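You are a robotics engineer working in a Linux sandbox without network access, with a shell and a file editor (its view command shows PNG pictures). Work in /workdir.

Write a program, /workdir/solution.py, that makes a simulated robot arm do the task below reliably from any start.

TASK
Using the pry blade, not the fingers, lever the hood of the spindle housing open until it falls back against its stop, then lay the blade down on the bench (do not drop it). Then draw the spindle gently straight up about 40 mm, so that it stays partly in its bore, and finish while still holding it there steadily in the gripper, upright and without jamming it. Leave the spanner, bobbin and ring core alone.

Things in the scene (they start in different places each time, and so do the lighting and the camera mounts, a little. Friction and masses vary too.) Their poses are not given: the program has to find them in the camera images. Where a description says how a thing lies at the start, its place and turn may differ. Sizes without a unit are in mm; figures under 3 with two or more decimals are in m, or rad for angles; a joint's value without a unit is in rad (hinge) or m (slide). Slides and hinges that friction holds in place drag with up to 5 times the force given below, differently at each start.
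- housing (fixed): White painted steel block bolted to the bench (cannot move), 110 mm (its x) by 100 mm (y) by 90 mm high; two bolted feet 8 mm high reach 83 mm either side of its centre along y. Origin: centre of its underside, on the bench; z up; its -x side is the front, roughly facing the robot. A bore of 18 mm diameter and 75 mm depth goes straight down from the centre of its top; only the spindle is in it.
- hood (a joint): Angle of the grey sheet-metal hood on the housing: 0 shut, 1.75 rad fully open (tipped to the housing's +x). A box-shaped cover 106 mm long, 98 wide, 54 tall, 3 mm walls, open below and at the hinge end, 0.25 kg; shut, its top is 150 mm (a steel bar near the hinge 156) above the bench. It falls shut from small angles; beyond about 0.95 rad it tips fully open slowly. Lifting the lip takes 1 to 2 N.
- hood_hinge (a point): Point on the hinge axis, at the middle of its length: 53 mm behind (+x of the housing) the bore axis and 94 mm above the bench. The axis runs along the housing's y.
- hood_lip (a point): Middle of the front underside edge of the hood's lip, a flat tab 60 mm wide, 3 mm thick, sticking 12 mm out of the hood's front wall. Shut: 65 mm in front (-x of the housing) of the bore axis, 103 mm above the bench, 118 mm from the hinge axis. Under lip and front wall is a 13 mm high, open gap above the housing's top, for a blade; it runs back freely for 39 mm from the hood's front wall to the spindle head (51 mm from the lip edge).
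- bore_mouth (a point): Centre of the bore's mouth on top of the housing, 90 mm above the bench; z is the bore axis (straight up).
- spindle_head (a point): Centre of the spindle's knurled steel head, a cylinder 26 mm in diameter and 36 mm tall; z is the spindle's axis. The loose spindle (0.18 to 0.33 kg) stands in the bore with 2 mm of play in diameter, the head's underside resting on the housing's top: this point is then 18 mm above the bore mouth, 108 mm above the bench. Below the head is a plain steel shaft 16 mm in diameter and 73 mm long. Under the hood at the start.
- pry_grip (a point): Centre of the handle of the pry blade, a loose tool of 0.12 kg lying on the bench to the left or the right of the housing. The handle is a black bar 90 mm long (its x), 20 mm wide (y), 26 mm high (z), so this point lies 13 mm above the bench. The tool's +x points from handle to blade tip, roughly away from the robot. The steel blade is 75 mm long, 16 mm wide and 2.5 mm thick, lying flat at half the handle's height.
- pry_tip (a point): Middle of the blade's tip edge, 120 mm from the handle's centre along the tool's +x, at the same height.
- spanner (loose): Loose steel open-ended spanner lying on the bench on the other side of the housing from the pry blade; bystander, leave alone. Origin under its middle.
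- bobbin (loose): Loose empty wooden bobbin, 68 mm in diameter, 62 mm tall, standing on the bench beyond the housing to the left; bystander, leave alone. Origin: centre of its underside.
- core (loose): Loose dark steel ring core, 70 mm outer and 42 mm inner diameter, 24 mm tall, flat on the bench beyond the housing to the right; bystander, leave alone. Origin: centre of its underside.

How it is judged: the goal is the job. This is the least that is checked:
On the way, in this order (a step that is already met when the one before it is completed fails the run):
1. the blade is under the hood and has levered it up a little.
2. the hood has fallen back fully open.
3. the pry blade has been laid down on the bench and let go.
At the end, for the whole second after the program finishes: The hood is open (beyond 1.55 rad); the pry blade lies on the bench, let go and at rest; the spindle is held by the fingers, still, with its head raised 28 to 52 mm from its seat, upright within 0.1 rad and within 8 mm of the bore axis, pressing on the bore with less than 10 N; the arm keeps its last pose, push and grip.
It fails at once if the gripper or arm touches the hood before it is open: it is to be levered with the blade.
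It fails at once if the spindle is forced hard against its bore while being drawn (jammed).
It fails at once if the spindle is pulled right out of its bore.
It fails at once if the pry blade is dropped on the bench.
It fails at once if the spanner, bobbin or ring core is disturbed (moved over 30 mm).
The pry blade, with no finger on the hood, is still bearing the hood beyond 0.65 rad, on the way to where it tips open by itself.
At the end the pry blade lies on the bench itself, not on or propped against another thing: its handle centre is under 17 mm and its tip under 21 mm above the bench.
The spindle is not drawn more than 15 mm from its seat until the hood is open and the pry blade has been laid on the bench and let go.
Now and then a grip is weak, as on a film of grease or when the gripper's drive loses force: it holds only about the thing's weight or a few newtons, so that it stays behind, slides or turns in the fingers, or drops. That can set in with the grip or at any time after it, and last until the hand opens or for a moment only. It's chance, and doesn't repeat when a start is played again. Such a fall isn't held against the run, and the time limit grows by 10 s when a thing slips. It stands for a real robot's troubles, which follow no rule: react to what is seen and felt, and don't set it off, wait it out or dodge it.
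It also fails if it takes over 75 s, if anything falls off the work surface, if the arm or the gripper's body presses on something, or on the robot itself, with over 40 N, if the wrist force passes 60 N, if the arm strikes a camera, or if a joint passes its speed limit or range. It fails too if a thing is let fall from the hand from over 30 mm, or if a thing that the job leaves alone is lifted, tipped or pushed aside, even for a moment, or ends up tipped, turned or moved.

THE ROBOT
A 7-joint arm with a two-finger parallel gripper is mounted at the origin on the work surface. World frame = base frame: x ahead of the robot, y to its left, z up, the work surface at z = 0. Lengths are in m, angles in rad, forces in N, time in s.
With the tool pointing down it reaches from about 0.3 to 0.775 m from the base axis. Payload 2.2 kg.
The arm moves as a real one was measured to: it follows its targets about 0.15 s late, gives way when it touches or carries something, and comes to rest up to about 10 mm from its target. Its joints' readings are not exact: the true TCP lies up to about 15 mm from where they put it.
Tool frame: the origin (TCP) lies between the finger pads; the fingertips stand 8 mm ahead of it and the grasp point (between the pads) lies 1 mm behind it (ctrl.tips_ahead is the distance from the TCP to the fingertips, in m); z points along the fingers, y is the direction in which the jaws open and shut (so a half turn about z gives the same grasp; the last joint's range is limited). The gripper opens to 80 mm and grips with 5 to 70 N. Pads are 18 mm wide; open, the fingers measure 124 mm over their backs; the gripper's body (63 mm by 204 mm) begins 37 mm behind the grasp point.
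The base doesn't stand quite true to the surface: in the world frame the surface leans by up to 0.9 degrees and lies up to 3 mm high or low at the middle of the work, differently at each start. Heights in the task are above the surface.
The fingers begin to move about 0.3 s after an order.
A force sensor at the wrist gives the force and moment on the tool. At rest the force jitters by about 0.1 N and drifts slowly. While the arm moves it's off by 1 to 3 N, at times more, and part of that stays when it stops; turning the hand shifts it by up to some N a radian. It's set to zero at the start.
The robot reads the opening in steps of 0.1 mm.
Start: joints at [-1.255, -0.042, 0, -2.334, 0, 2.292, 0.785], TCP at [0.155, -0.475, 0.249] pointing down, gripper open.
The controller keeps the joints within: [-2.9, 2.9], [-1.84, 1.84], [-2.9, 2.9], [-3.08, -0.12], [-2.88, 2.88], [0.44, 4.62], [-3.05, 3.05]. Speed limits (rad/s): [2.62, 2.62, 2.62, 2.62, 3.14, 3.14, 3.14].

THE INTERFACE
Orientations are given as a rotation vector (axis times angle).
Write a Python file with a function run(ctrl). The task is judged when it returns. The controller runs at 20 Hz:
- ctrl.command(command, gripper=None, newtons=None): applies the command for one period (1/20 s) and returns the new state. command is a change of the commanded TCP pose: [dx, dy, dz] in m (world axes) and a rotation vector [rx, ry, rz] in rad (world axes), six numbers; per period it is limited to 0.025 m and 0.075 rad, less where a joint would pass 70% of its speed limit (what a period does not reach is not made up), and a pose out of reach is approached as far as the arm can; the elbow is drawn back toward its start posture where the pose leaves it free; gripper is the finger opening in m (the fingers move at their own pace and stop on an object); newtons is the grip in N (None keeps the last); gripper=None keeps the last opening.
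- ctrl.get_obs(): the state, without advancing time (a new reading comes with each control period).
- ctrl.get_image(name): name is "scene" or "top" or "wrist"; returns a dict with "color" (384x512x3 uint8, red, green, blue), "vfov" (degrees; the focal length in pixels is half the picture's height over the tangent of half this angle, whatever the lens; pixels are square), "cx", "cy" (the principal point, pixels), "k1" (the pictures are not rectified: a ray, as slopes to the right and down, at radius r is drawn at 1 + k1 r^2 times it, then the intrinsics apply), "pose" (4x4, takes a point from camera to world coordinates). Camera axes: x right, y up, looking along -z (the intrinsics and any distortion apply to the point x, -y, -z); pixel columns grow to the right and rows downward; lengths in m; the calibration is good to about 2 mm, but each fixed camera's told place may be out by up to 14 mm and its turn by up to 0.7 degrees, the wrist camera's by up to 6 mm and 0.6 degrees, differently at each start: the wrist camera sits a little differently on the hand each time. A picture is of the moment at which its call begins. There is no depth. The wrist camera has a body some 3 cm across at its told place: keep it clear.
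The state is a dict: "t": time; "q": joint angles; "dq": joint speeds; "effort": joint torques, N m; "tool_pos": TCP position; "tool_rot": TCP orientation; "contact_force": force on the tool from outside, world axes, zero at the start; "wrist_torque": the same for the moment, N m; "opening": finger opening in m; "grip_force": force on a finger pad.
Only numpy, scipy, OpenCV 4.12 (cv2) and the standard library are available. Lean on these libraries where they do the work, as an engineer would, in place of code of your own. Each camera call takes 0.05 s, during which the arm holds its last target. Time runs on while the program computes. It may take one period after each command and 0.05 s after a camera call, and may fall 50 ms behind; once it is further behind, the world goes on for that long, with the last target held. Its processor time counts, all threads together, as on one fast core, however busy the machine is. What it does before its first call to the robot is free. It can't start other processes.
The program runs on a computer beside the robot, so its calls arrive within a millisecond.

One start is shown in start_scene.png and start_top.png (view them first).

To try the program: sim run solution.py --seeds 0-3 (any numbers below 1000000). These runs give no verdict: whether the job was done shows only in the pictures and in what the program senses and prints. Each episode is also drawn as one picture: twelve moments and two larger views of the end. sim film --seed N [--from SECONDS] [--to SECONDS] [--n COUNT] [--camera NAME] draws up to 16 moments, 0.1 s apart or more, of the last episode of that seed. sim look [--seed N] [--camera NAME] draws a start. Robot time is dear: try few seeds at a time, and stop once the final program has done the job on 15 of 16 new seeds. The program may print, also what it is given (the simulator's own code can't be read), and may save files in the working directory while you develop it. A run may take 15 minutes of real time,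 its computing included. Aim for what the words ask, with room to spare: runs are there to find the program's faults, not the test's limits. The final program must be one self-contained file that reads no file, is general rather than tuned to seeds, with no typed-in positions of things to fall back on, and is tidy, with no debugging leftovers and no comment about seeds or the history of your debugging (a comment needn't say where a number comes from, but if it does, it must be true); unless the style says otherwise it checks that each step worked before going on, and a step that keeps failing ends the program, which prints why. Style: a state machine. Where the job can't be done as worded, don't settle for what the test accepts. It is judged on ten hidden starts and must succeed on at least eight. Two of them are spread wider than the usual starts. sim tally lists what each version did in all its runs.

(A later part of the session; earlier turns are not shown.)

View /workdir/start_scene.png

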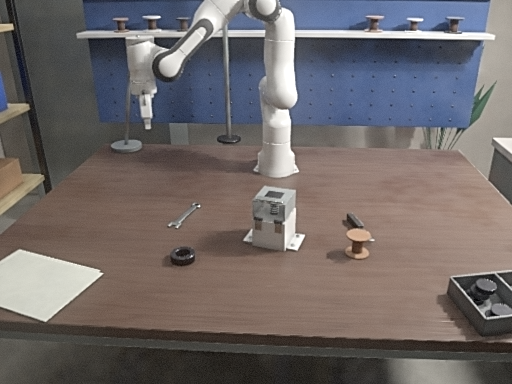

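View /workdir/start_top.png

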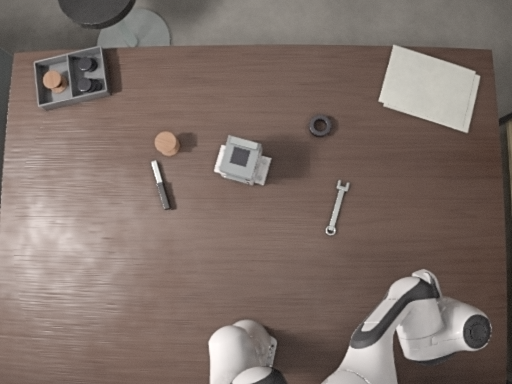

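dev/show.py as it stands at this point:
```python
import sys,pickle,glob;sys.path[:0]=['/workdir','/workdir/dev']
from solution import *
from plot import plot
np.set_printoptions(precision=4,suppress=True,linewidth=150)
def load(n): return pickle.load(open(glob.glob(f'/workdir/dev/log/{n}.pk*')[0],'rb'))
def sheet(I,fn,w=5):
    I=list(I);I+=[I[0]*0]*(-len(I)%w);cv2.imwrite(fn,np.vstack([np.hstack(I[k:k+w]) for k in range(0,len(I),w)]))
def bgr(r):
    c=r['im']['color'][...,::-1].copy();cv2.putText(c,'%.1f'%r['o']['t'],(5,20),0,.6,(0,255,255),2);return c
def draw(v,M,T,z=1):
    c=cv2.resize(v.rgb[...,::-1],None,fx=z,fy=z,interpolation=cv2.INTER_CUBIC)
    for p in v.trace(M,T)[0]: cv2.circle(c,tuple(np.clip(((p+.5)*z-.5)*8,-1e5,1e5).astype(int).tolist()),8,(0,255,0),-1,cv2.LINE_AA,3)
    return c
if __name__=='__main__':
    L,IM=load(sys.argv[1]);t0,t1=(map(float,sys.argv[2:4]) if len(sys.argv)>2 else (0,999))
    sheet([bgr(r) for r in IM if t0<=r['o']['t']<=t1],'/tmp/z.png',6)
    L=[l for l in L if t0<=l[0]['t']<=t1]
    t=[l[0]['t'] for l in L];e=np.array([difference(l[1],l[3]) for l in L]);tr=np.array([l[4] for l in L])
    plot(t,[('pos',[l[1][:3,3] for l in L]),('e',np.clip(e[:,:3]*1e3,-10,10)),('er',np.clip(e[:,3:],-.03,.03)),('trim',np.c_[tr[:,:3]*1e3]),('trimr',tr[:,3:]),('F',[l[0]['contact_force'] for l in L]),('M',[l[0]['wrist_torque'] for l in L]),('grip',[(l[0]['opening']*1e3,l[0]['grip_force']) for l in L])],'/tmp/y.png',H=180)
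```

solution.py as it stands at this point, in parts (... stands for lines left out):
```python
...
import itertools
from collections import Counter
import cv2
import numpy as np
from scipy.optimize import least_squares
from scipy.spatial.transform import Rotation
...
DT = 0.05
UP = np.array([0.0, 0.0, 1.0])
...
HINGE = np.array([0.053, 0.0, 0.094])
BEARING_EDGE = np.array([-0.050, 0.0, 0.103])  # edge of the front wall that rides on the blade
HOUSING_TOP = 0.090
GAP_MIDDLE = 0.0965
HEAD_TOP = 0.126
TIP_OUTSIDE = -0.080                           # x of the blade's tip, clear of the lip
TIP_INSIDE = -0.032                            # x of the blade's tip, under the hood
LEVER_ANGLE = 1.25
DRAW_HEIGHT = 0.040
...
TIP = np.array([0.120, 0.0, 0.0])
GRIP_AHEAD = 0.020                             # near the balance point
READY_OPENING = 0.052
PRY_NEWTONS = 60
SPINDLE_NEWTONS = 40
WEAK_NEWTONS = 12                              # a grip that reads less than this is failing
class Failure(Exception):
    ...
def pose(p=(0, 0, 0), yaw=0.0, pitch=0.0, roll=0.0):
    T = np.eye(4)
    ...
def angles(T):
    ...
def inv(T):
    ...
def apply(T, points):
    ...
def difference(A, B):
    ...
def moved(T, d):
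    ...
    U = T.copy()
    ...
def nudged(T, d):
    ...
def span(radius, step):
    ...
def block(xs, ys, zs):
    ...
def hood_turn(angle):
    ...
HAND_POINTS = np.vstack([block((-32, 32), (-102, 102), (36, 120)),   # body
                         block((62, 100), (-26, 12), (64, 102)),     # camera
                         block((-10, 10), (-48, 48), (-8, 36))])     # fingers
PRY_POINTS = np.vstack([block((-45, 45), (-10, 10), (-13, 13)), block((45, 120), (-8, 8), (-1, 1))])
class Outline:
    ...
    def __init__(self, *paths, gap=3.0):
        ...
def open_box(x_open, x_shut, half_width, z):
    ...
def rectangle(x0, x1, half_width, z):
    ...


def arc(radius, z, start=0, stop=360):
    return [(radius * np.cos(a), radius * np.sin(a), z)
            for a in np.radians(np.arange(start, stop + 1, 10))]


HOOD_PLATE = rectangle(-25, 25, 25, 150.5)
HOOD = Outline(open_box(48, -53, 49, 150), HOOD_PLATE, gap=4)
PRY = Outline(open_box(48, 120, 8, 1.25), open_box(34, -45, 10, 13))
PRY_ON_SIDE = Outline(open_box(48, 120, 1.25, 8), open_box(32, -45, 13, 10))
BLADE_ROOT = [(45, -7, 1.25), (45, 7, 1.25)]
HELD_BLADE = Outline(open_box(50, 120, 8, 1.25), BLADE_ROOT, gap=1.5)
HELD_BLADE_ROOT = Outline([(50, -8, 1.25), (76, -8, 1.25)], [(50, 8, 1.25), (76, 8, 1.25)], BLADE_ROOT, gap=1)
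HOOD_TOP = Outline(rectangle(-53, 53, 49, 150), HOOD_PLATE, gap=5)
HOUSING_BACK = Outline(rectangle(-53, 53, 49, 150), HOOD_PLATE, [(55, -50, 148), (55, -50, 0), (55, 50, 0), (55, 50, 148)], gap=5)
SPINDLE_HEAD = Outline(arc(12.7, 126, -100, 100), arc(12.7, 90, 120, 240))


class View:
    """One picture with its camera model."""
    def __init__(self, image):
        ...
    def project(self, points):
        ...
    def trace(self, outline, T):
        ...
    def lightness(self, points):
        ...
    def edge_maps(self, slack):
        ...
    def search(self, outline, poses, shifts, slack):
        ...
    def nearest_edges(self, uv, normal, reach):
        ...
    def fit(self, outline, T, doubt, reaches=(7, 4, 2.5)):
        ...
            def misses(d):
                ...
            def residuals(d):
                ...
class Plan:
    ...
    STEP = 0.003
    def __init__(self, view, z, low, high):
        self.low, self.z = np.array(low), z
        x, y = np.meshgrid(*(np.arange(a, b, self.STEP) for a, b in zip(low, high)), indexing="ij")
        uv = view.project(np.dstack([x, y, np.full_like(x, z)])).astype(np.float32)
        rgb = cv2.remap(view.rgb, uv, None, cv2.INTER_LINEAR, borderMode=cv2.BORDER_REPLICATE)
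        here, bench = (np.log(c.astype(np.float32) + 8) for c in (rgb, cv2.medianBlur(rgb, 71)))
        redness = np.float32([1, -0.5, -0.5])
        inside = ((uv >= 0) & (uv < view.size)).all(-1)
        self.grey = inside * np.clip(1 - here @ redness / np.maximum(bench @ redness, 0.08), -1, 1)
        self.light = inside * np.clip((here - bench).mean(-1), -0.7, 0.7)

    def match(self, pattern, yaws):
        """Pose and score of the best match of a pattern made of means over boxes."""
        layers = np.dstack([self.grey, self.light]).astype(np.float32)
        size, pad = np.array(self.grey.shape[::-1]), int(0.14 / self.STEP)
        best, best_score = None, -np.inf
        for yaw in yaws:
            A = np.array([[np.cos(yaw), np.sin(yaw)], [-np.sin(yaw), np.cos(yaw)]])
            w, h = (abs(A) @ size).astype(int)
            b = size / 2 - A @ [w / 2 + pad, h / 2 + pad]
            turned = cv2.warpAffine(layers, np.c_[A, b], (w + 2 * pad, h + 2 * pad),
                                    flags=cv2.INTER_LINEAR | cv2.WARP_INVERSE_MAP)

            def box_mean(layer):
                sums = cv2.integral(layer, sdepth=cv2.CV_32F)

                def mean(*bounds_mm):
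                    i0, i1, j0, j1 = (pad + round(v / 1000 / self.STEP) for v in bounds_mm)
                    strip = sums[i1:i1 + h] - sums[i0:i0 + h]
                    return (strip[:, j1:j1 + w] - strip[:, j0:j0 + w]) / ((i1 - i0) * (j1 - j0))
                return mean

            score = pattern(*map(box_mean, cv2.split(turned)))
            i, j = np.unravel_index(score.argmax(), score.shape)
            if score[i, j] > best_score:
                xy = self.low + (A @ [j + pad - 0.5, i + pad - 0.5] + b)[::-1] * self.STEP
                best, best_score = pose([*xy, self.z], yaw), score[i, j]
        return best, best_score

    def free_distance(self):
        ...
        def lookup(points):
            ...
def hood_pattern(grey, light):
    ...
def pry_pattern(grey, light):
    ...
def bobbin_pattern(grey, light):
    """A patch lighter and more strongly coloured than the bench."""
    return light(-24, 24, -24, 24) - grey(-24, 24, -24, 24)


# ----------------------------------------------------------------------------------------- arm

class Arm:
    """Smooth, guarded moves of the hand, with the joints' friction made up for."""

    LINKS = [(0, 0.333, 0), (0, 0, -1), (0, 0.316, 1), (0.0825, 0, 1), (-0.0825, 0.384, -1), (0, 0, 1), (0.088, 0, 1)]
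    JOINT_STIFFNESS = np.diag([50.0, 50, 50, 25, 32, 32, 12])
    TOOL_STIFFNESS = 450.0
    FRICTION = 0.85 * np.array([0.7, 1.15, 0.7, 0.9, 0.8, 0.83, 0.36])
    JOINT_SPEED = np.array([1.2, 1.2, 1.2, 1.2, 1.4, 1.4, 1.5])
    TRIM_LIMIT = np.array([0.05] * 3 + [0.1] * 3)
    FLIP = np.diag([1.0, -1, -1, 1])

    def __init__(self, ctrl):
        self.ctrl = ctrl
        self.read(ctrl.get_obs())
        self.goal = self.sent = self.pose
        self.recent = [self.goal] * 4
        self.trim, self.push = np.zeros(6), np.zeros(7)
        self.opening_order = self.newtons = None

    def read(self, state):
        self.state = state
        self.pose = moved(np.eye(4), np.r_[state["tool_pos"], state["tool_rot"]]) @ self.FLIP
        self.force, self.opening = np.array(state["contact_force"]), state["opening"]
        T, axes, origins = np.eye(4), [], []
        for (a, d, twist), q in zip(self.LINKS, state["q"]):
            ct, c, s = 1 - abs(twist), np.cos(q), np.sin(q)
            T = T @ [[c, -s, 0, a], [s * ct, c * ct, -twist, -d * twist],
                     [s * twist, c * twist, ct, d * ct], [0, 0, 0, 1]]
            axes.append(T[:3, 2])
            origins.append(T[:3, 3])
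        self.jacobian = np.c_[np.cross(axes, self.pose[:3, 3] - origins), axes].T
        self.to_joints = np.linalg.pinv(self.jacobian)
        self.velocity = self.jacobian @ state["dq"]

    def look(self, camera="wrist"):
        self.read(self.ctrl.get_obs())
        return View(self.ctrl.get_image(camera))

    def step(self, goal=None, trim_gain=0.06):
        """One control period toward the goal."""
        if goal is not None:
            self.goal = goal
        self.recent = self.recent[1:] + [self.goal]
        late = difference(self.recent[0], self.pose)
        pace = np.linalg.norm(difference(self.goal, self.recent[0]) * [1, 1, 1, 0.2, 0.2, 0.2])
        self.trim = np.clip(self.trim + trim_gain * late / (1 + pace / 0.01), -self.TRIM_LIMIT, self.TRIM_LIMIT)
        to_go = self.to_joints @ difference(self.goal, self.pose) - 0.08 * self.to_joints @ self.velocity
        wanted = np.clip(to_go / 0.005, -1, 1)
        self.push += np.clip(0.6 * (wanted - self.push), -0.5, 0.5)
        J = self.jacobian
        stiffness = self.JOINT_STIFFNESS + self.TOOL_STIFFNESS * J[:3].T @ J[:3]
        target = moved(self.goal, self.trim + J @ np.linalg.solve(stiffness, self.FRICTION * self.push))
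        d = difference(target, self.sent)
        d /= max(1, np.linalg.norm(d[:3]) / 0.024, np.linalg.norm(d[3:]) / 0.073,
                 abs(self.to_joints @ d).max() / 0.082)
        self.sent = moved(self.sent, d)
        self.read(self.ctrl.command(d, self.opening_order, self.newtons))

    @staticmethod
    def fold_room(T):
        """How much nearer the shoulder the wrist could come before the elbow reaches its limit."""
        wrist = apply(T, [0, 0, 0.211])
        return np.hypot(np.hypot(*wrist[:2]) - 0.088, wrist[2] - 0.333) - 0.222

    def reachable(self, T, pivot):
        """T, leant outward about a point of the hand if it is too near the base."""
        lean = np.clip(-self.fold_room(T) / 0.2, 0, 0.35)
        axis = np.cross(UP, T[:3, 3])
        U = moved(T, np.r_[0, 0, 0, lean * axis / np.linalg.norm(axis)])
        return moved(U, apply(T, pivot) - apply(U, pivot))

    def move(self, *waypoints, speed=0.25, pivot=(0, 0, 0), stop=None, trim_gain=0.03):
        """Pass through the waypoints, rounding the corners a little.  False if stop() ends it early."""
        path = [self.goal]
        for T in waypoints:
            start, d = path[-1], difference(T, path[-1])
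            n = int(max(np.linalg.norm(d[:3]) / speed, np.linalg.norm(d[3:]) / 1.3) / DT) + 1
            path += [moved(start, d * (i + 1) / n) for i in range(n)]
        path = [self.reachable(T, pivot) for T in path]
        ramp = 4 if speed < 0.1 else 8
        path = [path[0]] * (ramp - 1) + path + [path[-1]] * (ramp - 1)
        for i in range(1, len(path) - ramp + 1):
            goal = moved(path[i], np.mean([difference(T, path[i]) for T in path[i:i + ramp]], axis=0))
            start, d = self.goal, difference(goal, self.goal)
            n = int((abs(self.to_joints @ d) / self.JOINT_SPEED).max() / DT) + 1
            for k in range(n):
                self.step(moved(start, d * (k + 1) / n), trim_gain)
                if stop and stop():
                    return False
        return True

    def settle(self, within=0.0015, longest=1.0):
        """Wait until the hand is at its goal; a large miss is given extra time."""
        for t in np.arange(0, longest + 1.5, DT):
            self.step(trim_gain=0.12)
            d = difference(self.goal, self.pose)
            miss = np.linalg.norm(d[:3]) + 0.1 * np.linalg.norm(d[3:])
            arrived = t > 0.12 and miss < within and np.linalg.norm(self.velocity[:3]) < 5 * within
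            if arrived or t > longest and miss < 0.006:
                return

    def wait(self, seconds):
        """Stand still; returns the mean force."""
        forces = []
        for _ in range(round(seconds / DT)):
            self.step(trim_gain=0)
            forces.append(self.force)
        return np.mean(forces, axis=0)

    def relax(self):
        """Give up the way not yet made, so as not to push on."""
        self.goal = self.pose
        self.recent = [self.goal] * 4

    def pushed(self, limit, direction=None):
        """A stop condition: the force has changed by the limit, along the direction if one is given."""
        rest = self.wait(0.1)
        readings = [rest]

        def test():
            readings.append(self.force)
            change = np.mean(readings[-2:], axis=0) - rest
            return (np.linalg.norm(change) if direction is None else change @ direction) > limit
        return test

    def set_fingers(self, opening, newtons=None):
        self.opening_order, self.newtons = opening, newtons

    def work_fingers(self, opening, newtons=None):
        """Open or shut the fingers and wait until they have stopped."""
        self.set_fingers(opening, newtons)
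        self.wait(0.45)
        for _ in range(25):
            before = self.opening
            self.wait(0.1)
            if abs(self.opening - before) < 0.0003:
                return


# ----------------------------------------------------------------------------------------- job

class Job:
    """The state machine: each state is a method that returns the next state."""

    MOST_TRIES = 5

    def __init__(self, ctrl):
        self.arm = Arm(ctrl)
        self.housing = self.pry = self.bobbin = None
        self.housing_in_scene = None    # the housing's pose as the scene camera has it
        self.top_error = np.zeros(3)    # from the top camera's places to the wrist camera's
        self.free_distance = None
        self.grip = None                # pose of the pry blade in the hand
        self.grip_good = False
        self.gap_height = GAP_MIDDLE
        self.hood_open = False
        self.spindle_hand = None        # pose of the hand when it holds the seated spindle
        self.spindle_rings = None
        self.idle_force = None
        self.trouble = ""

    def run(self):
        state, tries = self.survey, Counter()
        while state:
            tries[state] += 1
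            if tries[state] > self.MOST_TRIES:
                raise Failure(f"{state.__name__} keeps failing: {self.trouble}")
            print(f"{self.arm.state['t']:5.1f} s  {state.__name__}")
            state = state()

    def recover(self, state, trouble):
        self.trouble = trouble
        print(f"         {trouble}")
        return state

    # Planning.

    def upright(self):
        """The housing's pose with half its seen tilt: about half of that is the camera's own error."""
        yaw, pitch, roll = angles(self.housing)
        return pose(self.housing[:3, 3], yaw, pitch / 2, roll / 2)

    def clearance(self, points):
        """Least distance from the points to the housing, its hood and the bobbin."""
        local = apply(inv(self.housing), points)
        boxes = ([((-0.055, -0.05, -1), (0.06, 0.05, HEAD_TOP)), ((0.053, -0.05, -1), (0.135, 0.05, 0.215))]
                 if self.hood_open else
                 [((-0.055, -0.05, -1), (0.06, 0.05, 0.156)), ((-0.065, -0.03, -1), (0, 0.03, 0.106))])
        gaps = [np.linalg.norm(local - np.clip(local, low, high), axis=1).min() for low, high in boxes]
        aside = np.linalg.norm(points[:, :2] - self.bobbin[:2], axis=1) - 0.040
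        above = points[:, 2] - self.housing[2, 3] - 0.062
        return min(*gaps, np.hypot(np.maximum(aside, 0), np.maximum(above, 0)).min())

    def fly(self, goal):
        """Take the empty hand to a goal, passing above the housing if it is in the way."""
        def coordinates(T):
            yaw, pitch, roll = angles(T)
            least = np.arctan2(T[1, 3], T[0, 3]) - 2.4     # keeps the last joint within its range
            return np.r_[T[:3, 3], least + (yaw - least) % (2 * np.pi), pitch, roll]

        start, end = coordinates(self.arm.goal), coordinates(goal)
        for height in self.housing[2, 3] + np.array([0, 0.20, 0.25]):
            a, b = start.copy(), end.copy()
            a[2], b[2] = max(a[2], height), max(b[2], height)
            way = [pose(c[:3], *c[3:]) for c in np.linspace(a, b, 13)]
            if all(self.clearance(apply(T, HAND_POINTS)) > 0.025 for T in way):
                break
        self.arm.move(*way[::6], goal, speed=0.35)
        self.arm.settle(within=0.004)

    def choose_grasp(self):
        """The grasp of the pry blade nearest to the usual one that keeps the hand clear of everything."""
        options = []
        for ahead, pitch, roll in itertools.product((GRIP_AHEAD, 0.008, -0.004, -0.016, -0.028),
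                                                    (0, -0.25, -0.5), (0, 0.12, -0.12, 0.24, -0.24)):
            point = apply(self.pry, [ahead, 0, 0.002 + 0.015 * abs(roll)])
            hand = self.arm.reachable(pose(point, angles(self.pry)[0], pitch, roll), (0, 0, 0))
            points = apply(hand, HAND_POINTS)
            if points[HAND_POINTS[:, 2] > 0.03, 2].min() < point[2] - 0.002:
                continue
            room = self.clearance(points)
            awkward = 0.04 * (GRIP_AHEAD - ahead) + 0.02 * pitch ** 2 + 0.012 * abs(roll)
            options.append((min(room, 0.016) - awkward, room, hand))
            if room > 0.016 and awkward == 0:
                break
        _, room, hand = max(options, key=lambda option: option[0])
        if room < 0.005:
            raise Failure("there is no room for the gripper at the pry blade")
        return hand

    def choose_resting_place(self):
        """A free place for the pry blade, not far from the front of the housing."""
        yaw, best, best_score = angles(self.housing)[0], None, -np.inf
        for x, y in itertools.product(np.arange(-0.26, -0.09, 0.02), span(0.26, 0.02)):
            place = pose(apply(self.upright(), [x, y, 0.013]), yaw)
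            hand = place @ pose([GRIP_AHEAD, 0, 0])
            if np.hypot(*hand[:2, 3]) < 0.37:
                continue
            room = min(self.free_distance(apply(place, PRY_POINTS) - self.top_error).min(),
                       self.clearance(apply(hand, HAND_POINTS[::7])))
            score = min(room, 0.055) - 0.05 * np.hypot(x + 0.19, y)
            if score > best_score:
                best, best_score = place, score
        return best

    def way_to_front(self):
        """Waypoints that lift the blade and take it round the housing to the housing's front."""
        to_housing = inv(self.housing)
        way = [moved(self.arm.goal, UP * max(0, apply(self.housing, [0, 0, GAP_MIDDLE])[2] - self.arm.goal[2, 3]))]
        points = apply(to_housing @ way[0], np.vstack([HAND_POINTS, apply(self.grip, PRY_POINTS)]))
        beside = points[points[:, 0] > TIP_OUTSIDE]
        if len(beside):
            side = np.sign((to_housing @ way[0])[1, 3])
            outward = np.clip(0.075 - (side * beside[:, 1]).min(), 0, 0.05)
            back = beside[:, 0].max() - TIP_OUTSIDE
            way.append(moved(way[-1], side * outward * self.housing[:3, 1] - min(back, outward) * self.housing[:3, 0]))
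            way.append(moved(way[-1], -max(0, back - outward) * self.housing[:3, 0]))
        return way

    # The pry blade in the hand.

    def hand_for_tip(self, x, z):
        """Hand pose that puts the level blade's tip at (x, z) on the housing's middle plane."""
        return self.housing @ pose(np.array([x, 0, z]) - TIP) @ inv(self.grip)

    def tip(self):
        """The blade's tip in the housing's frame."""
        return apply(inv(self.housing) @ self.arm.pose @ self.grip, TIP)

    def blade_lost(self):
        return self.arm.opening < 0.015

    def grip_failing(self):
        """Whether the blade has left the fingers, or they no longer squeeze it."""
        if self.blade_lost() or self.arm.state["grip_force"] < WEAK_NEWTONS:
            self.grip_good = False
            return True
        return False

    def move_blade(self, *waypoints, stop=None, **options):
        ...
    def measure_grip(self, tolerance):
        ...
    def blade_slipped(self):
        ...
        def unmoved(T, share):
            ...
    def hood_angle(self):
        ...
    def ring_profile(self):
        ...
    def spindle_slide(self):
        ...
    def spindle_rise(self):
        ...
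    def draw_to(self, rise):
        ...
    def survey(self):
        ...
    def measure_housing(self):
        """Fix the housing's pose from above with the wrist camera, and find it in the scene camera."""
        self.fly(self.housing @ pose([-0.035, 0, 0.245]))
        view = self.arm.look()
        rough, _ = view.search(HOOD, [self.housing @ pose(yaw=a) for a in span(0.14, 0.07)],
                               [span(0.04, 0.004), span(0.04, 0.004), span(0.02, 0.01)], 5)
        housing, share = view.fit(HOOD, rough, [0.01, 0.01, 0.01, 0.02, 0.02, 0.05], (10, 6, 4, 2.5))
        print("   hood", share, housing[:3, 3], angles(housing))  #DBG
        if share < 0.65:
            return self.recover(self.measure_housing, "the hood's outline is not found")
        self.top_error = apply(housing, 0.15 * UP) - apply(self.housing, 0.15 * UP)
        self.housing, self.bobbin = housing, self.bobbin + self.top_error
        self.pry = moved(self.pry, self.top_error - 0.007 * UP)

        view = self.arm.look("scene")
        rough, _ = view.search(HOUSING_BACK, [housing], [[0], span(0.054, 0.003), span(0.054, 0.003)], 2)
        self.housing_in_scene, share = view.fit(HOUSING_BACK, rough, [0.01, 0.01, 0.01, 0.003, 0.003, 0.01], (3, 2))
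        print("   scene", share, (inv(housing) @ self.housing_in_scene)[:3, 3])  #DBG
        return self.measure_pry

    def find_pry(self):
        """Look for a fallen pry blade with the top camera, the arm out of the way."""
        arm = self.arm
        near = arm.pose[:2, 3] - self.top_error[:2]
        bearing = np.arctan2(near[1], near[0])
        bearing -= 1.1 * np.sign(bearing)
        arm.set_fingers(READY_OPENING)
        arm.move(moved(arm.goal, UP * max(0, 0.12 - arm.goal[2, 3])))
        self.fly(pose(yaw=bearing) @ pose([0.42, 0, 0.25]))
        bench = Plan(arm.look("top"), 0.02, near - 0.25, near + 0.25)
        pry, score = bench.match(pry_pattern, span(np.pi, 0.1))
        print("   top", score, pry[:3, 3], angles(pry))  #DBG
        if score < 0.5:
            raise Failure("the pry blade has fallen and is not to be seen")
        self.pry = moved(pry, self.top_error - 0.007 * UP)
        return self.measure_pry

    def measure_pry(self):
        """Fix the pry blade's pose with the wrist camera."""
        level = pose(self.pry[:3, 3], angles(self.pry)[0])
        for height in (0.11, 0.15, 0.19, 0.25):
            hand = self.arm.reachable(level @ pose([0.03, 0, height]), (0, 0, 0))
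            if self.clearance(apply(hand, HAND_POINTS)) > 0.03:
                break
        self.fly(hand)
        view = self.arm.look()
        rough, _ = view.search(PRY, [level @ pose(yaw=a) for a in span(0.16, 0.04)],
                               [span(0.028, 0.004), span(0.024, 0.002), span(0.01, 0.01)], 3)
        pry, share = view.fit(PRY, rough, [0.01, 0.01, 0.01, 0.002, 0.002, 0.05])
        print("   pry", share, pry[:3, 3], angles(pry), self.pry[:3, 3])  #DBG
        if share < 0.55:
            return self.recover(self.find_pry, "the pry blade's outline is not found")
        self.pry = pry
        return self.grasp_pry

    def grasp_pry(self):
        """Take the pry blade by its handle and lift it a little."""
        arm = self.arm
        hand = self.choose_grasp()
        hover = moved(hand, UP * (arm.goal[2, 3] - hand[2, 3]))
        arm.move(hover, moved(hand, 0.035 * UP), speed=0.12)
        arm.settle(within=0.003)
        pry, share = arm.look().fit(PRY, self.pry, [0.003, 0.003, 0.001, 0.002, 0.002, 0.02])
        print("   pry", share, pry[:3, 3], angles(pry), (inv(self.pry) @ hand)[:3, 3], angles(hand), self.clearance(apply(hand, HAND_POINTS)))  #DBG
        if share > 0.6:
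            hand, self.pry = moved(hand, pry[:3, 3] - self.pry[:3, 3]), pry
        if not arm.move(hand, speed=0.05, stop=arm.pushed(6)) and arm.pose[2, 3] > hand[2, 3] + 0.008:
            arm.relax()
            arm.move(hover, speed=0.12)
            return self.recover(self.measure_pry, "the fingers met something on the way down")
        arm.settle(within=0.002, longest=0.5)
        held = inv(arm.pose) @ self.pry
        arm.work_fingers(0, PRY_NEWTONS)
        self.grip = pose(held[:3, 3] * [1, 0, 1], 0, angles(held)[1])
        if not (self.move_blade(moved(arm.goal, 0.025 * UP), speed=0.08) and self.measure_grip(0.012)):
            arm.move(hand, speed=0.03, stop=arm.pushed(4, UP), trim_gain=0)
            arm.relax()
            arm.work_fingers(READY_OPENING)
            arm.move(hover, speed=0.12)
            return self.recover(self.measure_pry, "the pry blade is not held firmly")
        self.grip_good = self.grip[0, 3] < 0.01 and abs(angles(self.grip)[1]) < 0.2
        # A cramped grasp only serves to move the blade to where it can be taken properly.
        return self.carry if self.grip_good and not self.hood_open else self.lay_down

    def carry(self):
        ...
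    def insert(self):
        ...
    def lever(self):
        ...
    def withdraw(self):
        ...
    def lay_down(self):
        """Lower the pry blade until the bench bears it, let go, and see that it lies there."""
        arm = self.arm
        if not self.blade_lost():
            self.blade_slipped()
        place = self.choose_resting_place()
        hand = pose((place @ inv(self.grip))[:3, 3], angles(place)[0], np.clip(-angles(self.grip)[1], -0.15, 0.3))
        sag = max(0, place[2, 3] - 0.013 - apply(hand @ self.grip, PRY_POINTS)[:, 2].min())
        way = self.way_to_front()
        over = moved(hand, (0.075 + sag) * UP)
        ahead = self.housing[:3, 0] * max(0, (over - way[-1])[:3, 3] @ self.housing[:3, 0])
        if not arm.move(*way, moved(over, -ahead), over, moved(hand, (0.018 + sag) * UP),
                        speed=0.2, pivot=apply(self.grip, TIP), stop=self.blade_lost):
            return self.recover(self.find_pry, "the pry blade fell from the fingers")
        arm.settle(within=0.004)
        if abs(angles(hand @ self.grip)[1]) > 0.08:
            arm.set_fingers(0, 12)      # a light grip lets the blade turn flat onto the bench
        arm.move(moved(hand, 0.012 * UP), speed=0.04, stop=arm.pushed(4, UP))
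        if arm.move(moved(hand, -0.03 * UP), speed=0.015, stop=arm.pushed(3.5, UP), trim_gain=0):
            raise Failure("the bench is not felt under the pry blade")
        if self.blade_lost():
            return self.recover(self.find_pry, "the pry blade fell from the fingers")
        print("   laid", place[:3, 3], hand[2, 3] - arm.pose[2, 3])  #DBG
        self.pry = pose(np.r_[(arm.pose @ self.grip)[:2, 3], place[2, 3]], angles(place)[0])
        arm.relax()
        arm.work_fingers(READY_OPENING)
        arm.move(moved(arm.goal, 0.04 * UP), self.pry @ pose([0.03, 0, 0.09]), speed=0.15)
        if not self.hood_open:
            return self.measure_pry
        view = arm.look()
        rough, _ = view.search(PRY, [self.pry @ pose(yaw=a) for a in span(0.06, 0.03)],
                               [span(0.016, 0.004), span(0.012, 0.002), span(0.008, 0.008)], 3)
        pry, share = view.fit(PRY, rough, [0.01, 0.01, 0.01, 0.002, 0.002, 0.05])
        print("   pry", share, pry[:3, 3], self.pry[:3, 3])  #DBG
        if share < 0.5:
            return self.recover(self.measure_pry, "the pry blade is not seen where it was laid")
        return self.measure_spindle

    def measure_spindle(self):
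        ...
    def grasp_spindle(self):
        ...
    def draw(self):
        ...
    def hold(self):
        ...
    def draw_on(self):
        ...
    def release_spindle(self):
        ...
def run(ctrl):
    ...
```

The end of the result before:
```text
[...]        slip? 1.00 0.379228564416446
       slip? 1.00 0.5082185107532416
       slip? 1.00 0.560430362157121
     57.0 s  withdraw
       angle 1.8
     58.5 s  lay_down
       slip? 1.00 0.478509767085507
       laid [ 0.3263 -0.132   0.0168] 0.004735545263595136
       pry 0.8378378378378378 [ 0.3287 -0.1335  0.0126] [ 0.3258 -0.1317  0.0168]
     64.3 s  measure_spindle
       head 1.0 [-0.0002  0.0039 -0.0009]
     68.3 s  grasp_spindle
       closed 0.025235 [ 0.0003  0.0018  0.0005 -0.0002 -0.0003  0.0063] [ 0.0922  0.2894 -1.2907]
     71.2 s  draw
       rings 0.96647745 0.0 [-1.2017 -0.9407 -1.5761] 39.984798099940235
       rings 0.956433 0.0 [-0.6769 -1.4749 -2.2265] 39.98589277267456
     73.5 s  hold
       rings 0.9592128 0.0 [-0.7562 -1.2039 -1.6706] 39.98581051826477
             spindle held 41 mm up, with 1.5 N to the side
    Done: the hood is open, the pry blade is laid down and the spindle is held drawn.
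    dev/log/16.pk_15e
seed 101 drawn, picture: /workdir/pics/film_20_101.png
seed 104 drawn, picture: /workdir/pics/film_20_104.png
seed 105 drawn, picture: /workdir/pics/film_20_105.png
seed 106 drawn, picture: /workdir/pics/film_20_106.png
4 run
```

```bash
cd /workdir; python3 - <<'E'
import sys;sys.path.insert(0,'/workdir/dev')
from show import *
O=[]
L,IM=load(13);O+=[bgr(r) for r in IM if 18<r['o']['t']<27.5]+[bgr(IM[-2])]
L,IM=load(15);O+=[bgr(r) for r in IM if r['n']=='wrist' and 8<r['o']['t']<15]
L,IM=load(16);O+=[bgr(r) for r in IM if 26<r['o']['t']<35]
sheet(O,'/tmp/z.png',4)
for l in L:
    if 8.2<l[0]['t']<9.3:print('%.2f'%l[0]['t'],l[0]['grip_force'],l[0]['opening'])
for l in L[::10]:
    if 28<l[0]['t']<45:print('%.2f'%l[0]['t'],l[0]['q'].round(2),l[1][:3,3],l[4][:3]*1e3)
E
```

View /tmp/z.png

```text
8.22 18.970753848552704 0.019879
8.27 4.364900663495064 0.019982
8.32 3.2999522611498833 0.019982
8.37 3.193129375576973 0.019982
8.42 3.180740363895893 0.019982
8.47 3.1793534383177757 0.019982
8.52 3.179282695055008 0.019982
8.57 3.1792087107896805 0.019982
8.62 3.1792332977056503 0.019982
8.67 3.1792571023106575 0.019982
8.72 3.179335445165634 0.019982
8.77 3.1792692840099335 0.019982
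8.82 3.1792178750038147 0.019982
8.87 3.179170936346054 0.019982
8.92 3.1791478022933006 0.019982
8.97 0.0 0.022144999999999998
9.02 0.0 0.026161999999999998
9.07 0.0 0.030796999999999998
9.12 0.0 0.035741
9.17 0.0 0.040685
9.22 0.0 0.045628999999999996
9.27 0.0 0.049645999999999996
28.31 [ 0.18 -0.17 -0.26 -2.57 -0.07  2.41  0.04] [ 0.4369 -0.0348  0.218 ] [ 0.0082 -0.296   1.0436]
28.81 [ 0.12 -0.06 -0.27 -2.48 -0.03  2.41 -0.05] [ 0.4608 -0.0698  0.2079] [1.1509 0.8177 1.4525]
29.55 [ 0.05 -0.11 -0.25 -2.58 -0.03  2.57 -0.09] [ 0.4511 -0.0867  0.2046] [0.7825 0.8498 1.6956]
30.05 [ 0.03 -0.21 -0.3  -2.84  0.06  2.97 -0.22] [ 0.4131 -0.1069  0.1897] [0.301  0.9219 1.8998]
30.55 [ 0.38 -0.01 -0.5  -2.78  0.79  3.1  -0.79] [ 0.4165 -0.1048  0.1421] [0.9831 0.6526 0.6722]
31.05 [ 0.29  0.11 -0.34 -2.69  1.26  3.11 -1.18] [ 0.4168 -0.1057  0.1183] [ 1.1415  0.1573 -1.116 ]
31.55 [ 0.19  0.23 -0.22 -2.58  1.68  3.11 -1.58] [ 0.4165 -0.1063  0.087 ] [ 1.517   0.0265 -2.7501]
32.05 [ 0.21  0.34 -0.27 -2.49  1.94  3.07 -1.84] [ 0.4194 -0.1092  0.0591] [ 2.546   0.0755 -5.9929]
32.60 [ 0.27  0.35 -0.32 -2.49  1.95  3.05 -1.84] [ 0.4202 -0.1064  0.058 ] [ 2.0672  0.7481 -6.6719]
33.10 [ 0.35  0.44 -0.41 -2.46  2.06  2.98 -1.91] [ 0.4187 -0.1062  0.0337] [ 2.0887  0.5037 -7.3187]
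33.60 [ 0.41  0.5  -0.46 -2.44  2.1   2.94 -1.92] [ 0.4197 -0.1082  0.0224] [ 2.1471  0.2196 -7.8675]
34.10 [ 0.44  0.5  -0.49 -2.45  2.1   2.93 -1.91] [ 0.4201 -0.1077  0.0237] [ 2.1471  0.2196 -7.8675]
34.60 [ 0.46  0.49 -0.51 -2.45  2.04  2.93 -1.86] [ 0.4209 -0.1091  0.0277] [ 1.9105  0.329  -7.6518]
35.20 [ 0.47  0.39 -0.51 -2.5   1.88  3.   -1.72] [ 0.4216 -0.1118  0.0572] [ 1.5375  0.6588 -6.4707]
35.70 [ 0.48  0.15 -0.4  -2.68  1.75  3.15 -1.54] [ 0.3868 -0.0692  0.099 ] [ 0.7843  1.298  -5.4019]
36.20 [ 0.42  0.05 -0.37 -2.85  1.19  3.18 -0.89] [ 0.3603 -0.0775  0.1014] [ 0.2042  1.2966 -4.8307]
36.70 [ 0.11 -0.03 -0.22 -2.96  0.61  3.17 -0.31] [ 0.3456 -0.088   0.1053] [-0.2882  1.3335 -4.2003]
37.20 [-0.14 -0.08 -0.07 -2.99  0.39  3.09 -0.07] [ 0.3332 -0.099   0.1076] [-0.5412  1.1886 -3.9201]
37.70 [-0.28 -0.09 -0.05 -3.    0.47  3.01  0.02] [ 0.2964 -0.1308  0.097 ] [-0.8256  0.8834 -4.1901]
38.20 [-0.2   0.12  0.05 -2.87  1.29  3.12 -0.63] [ 0.2989 -0.1258  0.0616] [-0.1457  0.011  -8.0968]
38.70 [-0.25  0.19  0.09 -2.8   1.5   3.13 -0.86] [ 0.3007 -0.1323  0.05  ] [  0.5793  -2.9725 -14.1807]
39.20 [-0.25  0.23  0.09 -2.76  1.67  3.14 -1.02] [ 0.2998 -0.1312  0.0426] [  0.5499  -2.9676 -14.6703]
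39.70 [-0.18  0.27  0.02 -2.73  1.74  3.13 -1.09] [ 0.2992 -0.1331  0.035 ] [  0.5499  -2.9676 -14.6703]
40.20 [-0.09  0.3  -0.08 -2.7   1.81  3.1  -1.16] [ 0.2997 -0.1341  0.0273] [  0.5499  -2.9676 -14.6703]
40.70 [ 0.    0.33 -0.17 -2.69  1.87  3.07 -1.21] [ 0.3002 -0.1342  0.0221] [  0.5499  -2.9676 -14.6703]
41.20 [ 0.03  0.33 -0.2  -2.69  1.86  3.06 -1.18] [ 0.3006 -0.136   0.0229] [  0.5499  -2.9676 -14.6703]
41.70 [ 0.07  0.33 -0.23 -2.69  1.85  3.06 -1.17] [ 0.3007 -0.136   0.0233] [  0.4974  -2.7756 -14.7467]
42.20 [ 0.07  0.21 -0.24 -2.79  1.39  3.09 -0.74] [ 0.3084 -0.1406  0.0496] [  0.2692  -2.0019 -13.6275]
42.70 [ 0.16  0.09 -0.41 -2.89  0.7   3.07 -0.13] [ 0.3194 -0.1396  0.0738] [ -0.3328  -0.7892 -12.9843]
43.20 [ 0.18  0.03 -0.51 -2.89  0.22  2.99  0.27] [ 0.3324 -0.1315  0.086 ] [ -0.4765  -0.1487 -12.6559]
43.70 [ 0.1  -0.   -0.46 -2.79  0.02  2.8   0.44] [ 0.3588 -0.1332  0.1072] [ -0.6915  -0.159  -12.3065]
44.20 [ 0.02 -0.06 -0.39 -2.79 -0.05  2.73  0.49] [ 0.3576 -0.1334  0.1239] [ -1.3208   0.179  -11.3468]
44.85 [-0.04 -0.08 -0.35 -2.8  -0.07  2.72  0.49] [ 0.3509 -0.1371  0.1263] [ -2.2848   0.2068 -11.249 ]
```

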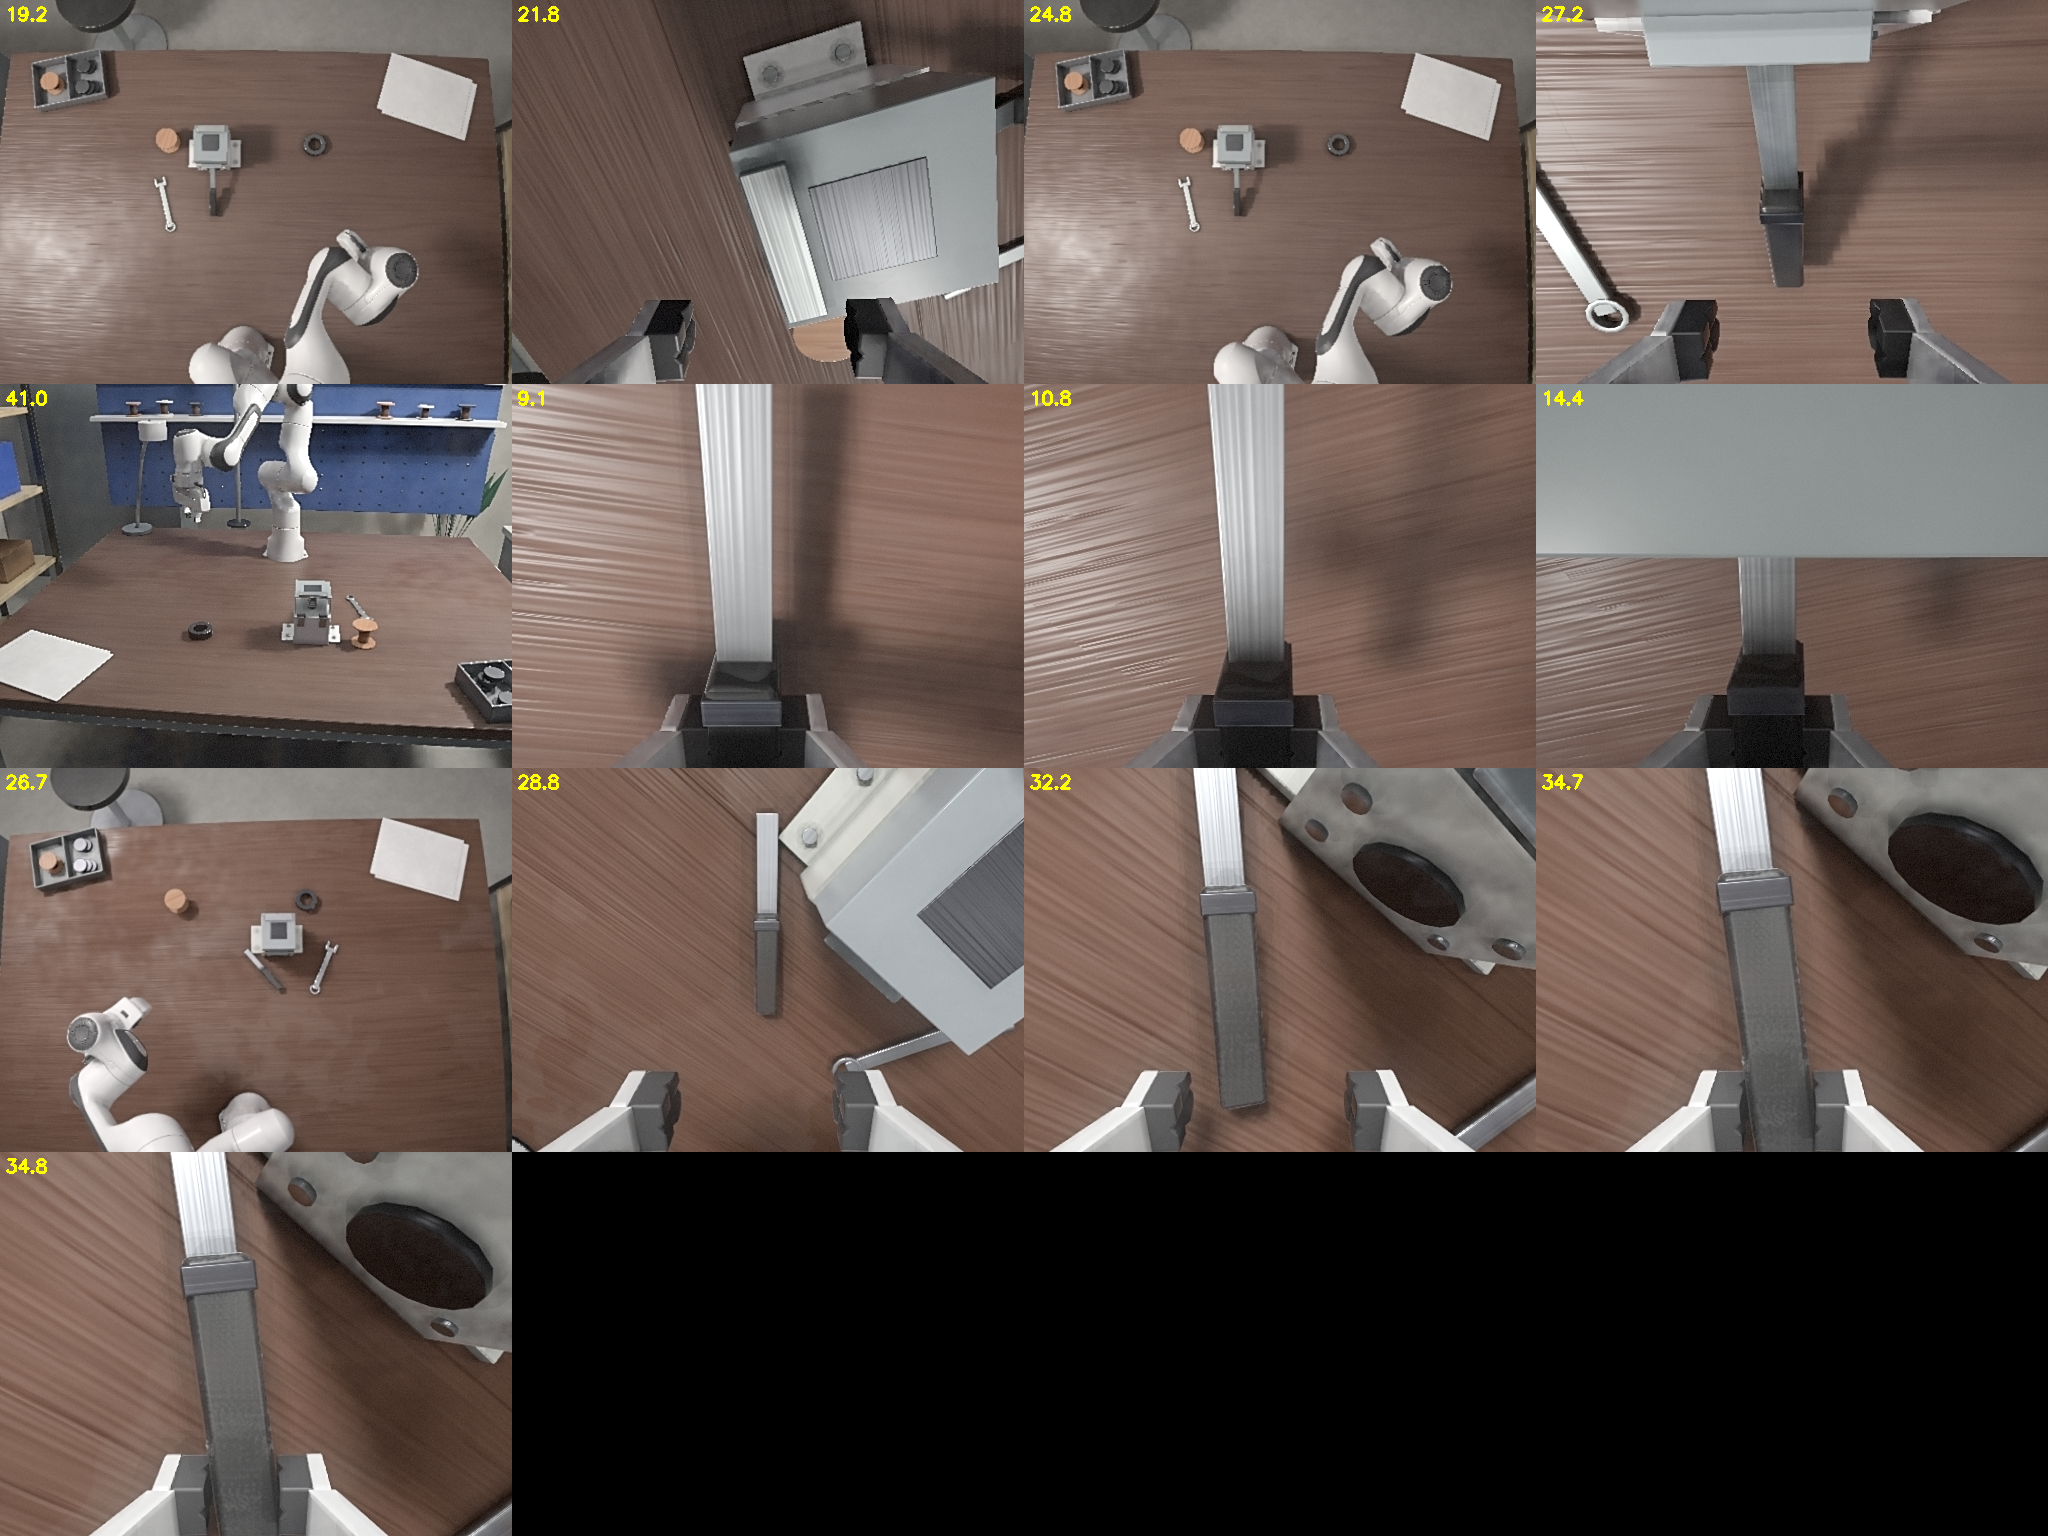

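```bash
cd /workdir; python3 - <<'E'
exec(open('dev/ed.py').read())
a=s.index('PRY_ON_SIDE =');b=s.index('HOOD_TOP =')
s=s[:a]+'''HELD_BLADE = held_blade(105)
HELD_BLADE_ROOT = held_blade(76)     # the part that the lifted hood leaves in sight
'''+s[b:]
rep('''HOOD_PLATE = rect''','''def held_blade(length):
    """The blade's sides, up to the given x, and the line where it enters the handle."""
    root = [(45, -7, 1.25), (45, 7, 1.25), (45, -7, 1.25)]
    return Outline(root, *([(50, y, 1.25), (length, y, 1.25)] for y in (-8, 8)), gap=1.2)


HOOD_PLATE = rect''')
rep('''    def match(self, pattern, yaws):
        """Pose and score of the best match of a pattern made of means over boxes."""
''','''    def blank(self, points):
        """Wipe out the convex area that the points cover in the picture."""
        hull = cv2.convexHull(self.view.project(points).astype(np.int32))
        covered = cv2.fillConvexPoly(np.zeros(self.view.rgb.shape[:2], np.uint8), hull, 1)
        keep = 1 - cv2.remap(covered, self.uv, None, cv2.INTER_NEAREST)
        self.grey, self.light = self.grey * keep, self.light * keep

    def match(self, pattern, yaws):
        """Pose and score of the best match of a pattern made of means over boxes."""
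''')
rep("        self.low, self.z = np.array(low), z\n","        self.view, self.low, self.z = view, np.array(low), z\n")
rep("        uv = view.project(np.dstack","        self.uv = uv = view.project(np.dstack")
rep('''        pry, score = bench.match(pry_pattern, span(np.pi, 0.1))
''','''        for part in (block((-58, 58), (-55, 55), (0, 156)), block((-45, 45), (-86, 86), (0, 8))):
            bench.blank(apply(self.housing, part) - self.top_error)
        pry, score = bench.match(pry_pattern, span(np.pi, 0.1))
''')
rep('''        near = arm.pose[:2, 3] - self.top_error[:2]
''','''        near = self.last_held[:2] - self.top_error[:2]
''')
rep('''        self.grip_good = False
        self.gap_height''','''        self.grip_good = False
        self.last_held = None           # where the hand last had the pry blade
        self.gap_height''')
rep('''    def blade_lost(self):
        return self.arm.opening < 0.015
''','''    def blade_lost(self):
        lost = self.arm.opening < 0.015
        if not lost:
            self.last_held = self.arm.pose[:3, 3]
        return lost
''')
rep('''        self.pry = moved(self.pry, self.top_error - 0.007 * UP)

''','''        self.pry = moved(self.pry, self.top_error - 0.007 * UP)
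        self.last_held = self.pry[:3, 3]

''')
a=s.index('        level = pose(self.pry[:3, 3], angles(self.pry)[0])');b=s.index('    def grasp_pry')
s=s[:a]+'''        level = pose(np.r_[self.pry[:2, 3], self.bench_height(self.pry) + 0.013], angles(self.pry)[0])
        for height in (0.11, 0.15, 0.19, 0.25):
            hand = self.arm.reachable(level @ pose([0.03, 0, height]), (0, 0, 0))
            if self.clearance(apply(hand, HAND_POINTS)) > 0.03:
                break
        self.fly(hand)
        view = self.arm.look()
        pry, share = self.see_pry(view, level)
        if share < 0.7 and self.clearance(apply(level, PRY_POINTS)) < 0.015:
            # After a fall it can lean on the housing, the handle's end on the bench.
            leaning = [level @ pose([0, 0, 0.045 * np.sin(a) + 0.013 * (np.cos(a) - 1)], pitch=-a)
                       for a in (0.3, 0.5, 0.7)]
            pry, share = max([(pry, share)] + [self.see_pry(view, T, 0.05) for T in leaning], key=lambda f: f[1])
        if share < 0.55:
            return self.recover(self.find_pry, "the pry blade's outline is not found")
        self.pry = pry
        return self.grasp_pry

'''+s[b:]
rep('''    def hand_for_tip(''','''    @staticmethod
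    def see_pry(view, guess, pitch_doubt=0.002):
        """The pose of the loose pry blade near a guess, and the share of its outline that is seen."""
        rough, _ = view.search(PRY, [moved(guess, np.r_[0, 0, 0, 0, 0, a]) for a in span(0.16, 0.04)],
                               [span(0.028, 0.004), span(0.024, 0.002), span(0.008, 0.008)], 3)
        pry, share = view.fit(PRY, rough, [0.01, 0.01, 0.01, 0.002, pitch_doubt, 0.05])
        print("   pry", share, pry[:3, 3], angles(pry), guess[:3, 3])  #DBG
        return pry, share

    def hand_for_tip(''')
rep("    # The pry blade in the hand.","    # The pry blade.")
rep('''    def clearance(self''','''    def bench_height(self, T):
        """Height of the bench under a pose."""
        plane = self.upright()
        return apply(plane, apply(inv(plane), T[:3, 3]) * [1, 1, 0])[2]

    def clearance(self''')
a=s.index('        view = arm.look()\n        rough, _ = view.search(PRY, [self.pry @');b=s.index('            return self.recover(self.measure_pry, "the pry blade is not seen where')
s=s[:a]+'''        if self.see_pry(arm.look(), self.pry)[1] < 0.5:
'''+s[b:]
rep('''            if points[HAND_POINTS[:, 2] > 0.03, 2].min() < point[2] - 0.002:
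                continue
''','''            body_too_low = points[HAND_POINTS[:, 2] > 0.03, 2].min() < point[2] - 0.002
            if body_too_low or angles(inv(hand) @ self.pry)[1] < -0.5:
                continue
''')
rep('''        _, room, hand = max(options, key=lambda option: option[0])
''','''        _, room, hand = max(options, key=lambda option: option[0], default=(0, 0, None))
''')
a=s.index('        if not (self.move_blade(moved(arm.goal, 0.025');b=s.index('    def carry')
s=s[:a]+'''        usual = self.grip[0, 3] < 0.01 and abs(angles(self.grip)[1]) < 0.2
        leaning = angles(self.pry)[1] < -0.15
        clear = 0.01 * UP - 0.05 * self.housing[:3, 0] if leaning else 0.025 * UP
        if not self.move_blade(moved(arm.goal, clear), speed=0.08) or not self.measure_grip(0.012) and usual:
            arm.move(moved(arm.goal, (hand[2, 3] - arm.goal[2, 3]) * UP), speed=0.03, stop=arm.pushed(4, UP), trim_gain=0)
            arm.relax()
            arm.work_fingers(READY_OPENING)
            arm.move(moved(arm.goal, (hover[2, 3] - arm.goal[2, 3]) * UP), speed=0.15)
            return self.recover(self.measure_pry, "the pry blade is not held firmly")
        # A cramped grasp only serves to move the blade to where it can be taken properly.
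        self.grip_good = usual
        return self.carry if usual and not self.hood_open else self.lay_down

'''+s[b:]
rep("np.clip(-angles(self.grip)[1], -0.15, 0.3)","np.clip(-angles(self.grip)[1], 0, 0.5)")
save()
s=open('dev/fault.py').read()
s=s.replace("    class C:","""    ins=Job.insert
    def insert(self):
        if st['done']: raise Failure('dev stop: recovered')
        return ins(self)
    if state!='insert': Job.insert=insert
    class C:""")
open('dev/fault.py','w').write(s)
E
cat > dev/t8.py <<'E'
import sys;sys.path.insert(0,'/workdir/dev')
from show import *
import solution,time
class A:
    def __init__(s,r):s.pose=r['hand'];s.r=r;s.opening=r['o']['opening'];s.state=r['o']
    def look(s):return View(s.r['im'])
for n in map(int,sys.argv[1:]):
    L,IM=load(n);print('log',n)
    R=[r for r in IM if r['n']=='wrist' and .015<r['o']['opening']<.022]
    j=Job.__new__(Job);j.grip=R[0]['grip']
    for r in R[:2]:j.arm=A(r);j.measure_grip(.012)
E
python3 dev/t8.py 1 2 5 7 8 9 10 11 13 14 15
python3 - <<'E'
import sys;sys.path.insert(0,'/workdir/dev')
from show import *
L,IM=load(13);r=[r for r in IM if 27<r['o']['t']<27.5][0];v=View(r['im']);level=r['pry']
for a in (.3,.5,.7): Job.see_pry(v,level @ pose([0, 0, 0.045 * np.sin(a) + 0.013 * (np.cos(a) - 1)], pitch=-a),.05)
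E
```

```text
log 1
   held 1.0 [ 0.4272  5.3488 -0.7198] [100.6237   5.3488  -1.8726] 0.019673 59.62482511997223
   held 1.0 [ 0.2317 -0.3294  1.7955] [100.8554   5.0195  -0.0772] 0.019673 59.625951647758484
log 2
   held 1.0 [-1.0093 -2.8436  0.4586] [99.5329 -2.8436  0.1784] 0.019673 59.695701599121094
   held 1.0 [-0.022  -0.119  -0.0288] [99.5108 -2.9626  0.1496] 0.019673 59.69543695449829
log 5
   held 1.0 [-2.6025 -2.0386  6.0664] [98.0577 -2.0386  5.2027] 0.019673 59.455527663230896
   held 1.0 [-0.5846  0.011   0.1594] [97.473  -2.0276  5.3621] 0.019673 59.45574402809143
log 7
   held 1.0 [-0.3481 -1.3246  0.9662] [99.634  -1.3246 -2.7685] 0.019673 59.27062511444092
   held 1.0 [-0.015  -0.1089 -0.1826] [99.619  -1.4335 -2.9511] 0.019673 59.269471764564514
log 8
   held 1.0 [-5.6248 -0.5808  2.8502] [94.5488 -0.5808  2.0426] 0.019776 44.953653216362
   held 0.9553571428571429 [-0.2691  0.8231  3.2019] [94.2797  0.2423  5.2445] 0.019673 60.00056505203247
log 9
   held 1.0 [-2.5539  1.2068  1.9011] [97.9166  1.2068  0.8426] 0.019673 59.94814395904541
   held 1.0 [-0.6628 -0.1244  0.5983] [97.2538  1.0824  1.441 ] 0.019673 59.948283433914185
log 10
   held 1.0 [-3.4623 -3.0863  1.8156] [97.2154 -3.0863  1.5854] 0.019673 59.76986110210419
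   held 1.0 [-0.9767  0.2116  0.0235] [96.2387 -2.8747  1.6089] 0.019673 59.76909577846527
log 11
   held 1.0 [-0.8245 -9.0845  0.534 ] [99.9806 -9.0845 -0.2695] 0.019879 58.40045145719975
   held 1.0 [-0.0837 -0.094  -0.7184] [99.8969 -9.1785 -0.9879] 0.019879 58.40014032356754
log 13
   held 1.0 [-0.7914 -9.0368  0.3567] [99.6057 -9.0368 -0.464 ] 0.019879 58.417549422105836
   held 1.0 [ 0.0947 -0.0989 -0.7429] [99.7004 -9.1357 -1.2069] 0.019879 58.41786892354708
log 14
   held 0.9464285714285714 [ 1.5217 -2.8264  6.7427] [102.0447  -2.8264   5.7374] 0.019673 59.179548440733925
   held 1.0 [-3.5678  2.7259 -0.0798] [98.4769 -0.1005  5.6576] 0.021218 0.0
log 15
   held 1.0 [-2.3476  1.3051  1.6761] [98.1012  1.3051  0.6292] 0.019673 59.96122598648071
   held 0.9821428571428571 [-0.5891 -0.1809  0.9157] [97.5121  1.1242  1.545 ] 0.019673 59.96138513088226
   pry 0.6666666666666666 [0.4656 0.0917 0.0404] [ 0.0405 -0.4922  0.0001] [0.4457 0.0947 0.0335]
   pry 0.8378378378378378 [0.455  0.0922 0.0298] [ 0.0274 -0.5498  0.0068] [0.4457 0.0947 0.0408]
   pry 0.8288288288288288 [0.4551 0.092  0.0301] [ 0.0298 -0.5507 -0.0168] [0.4457 0.0947 0.0467]
```

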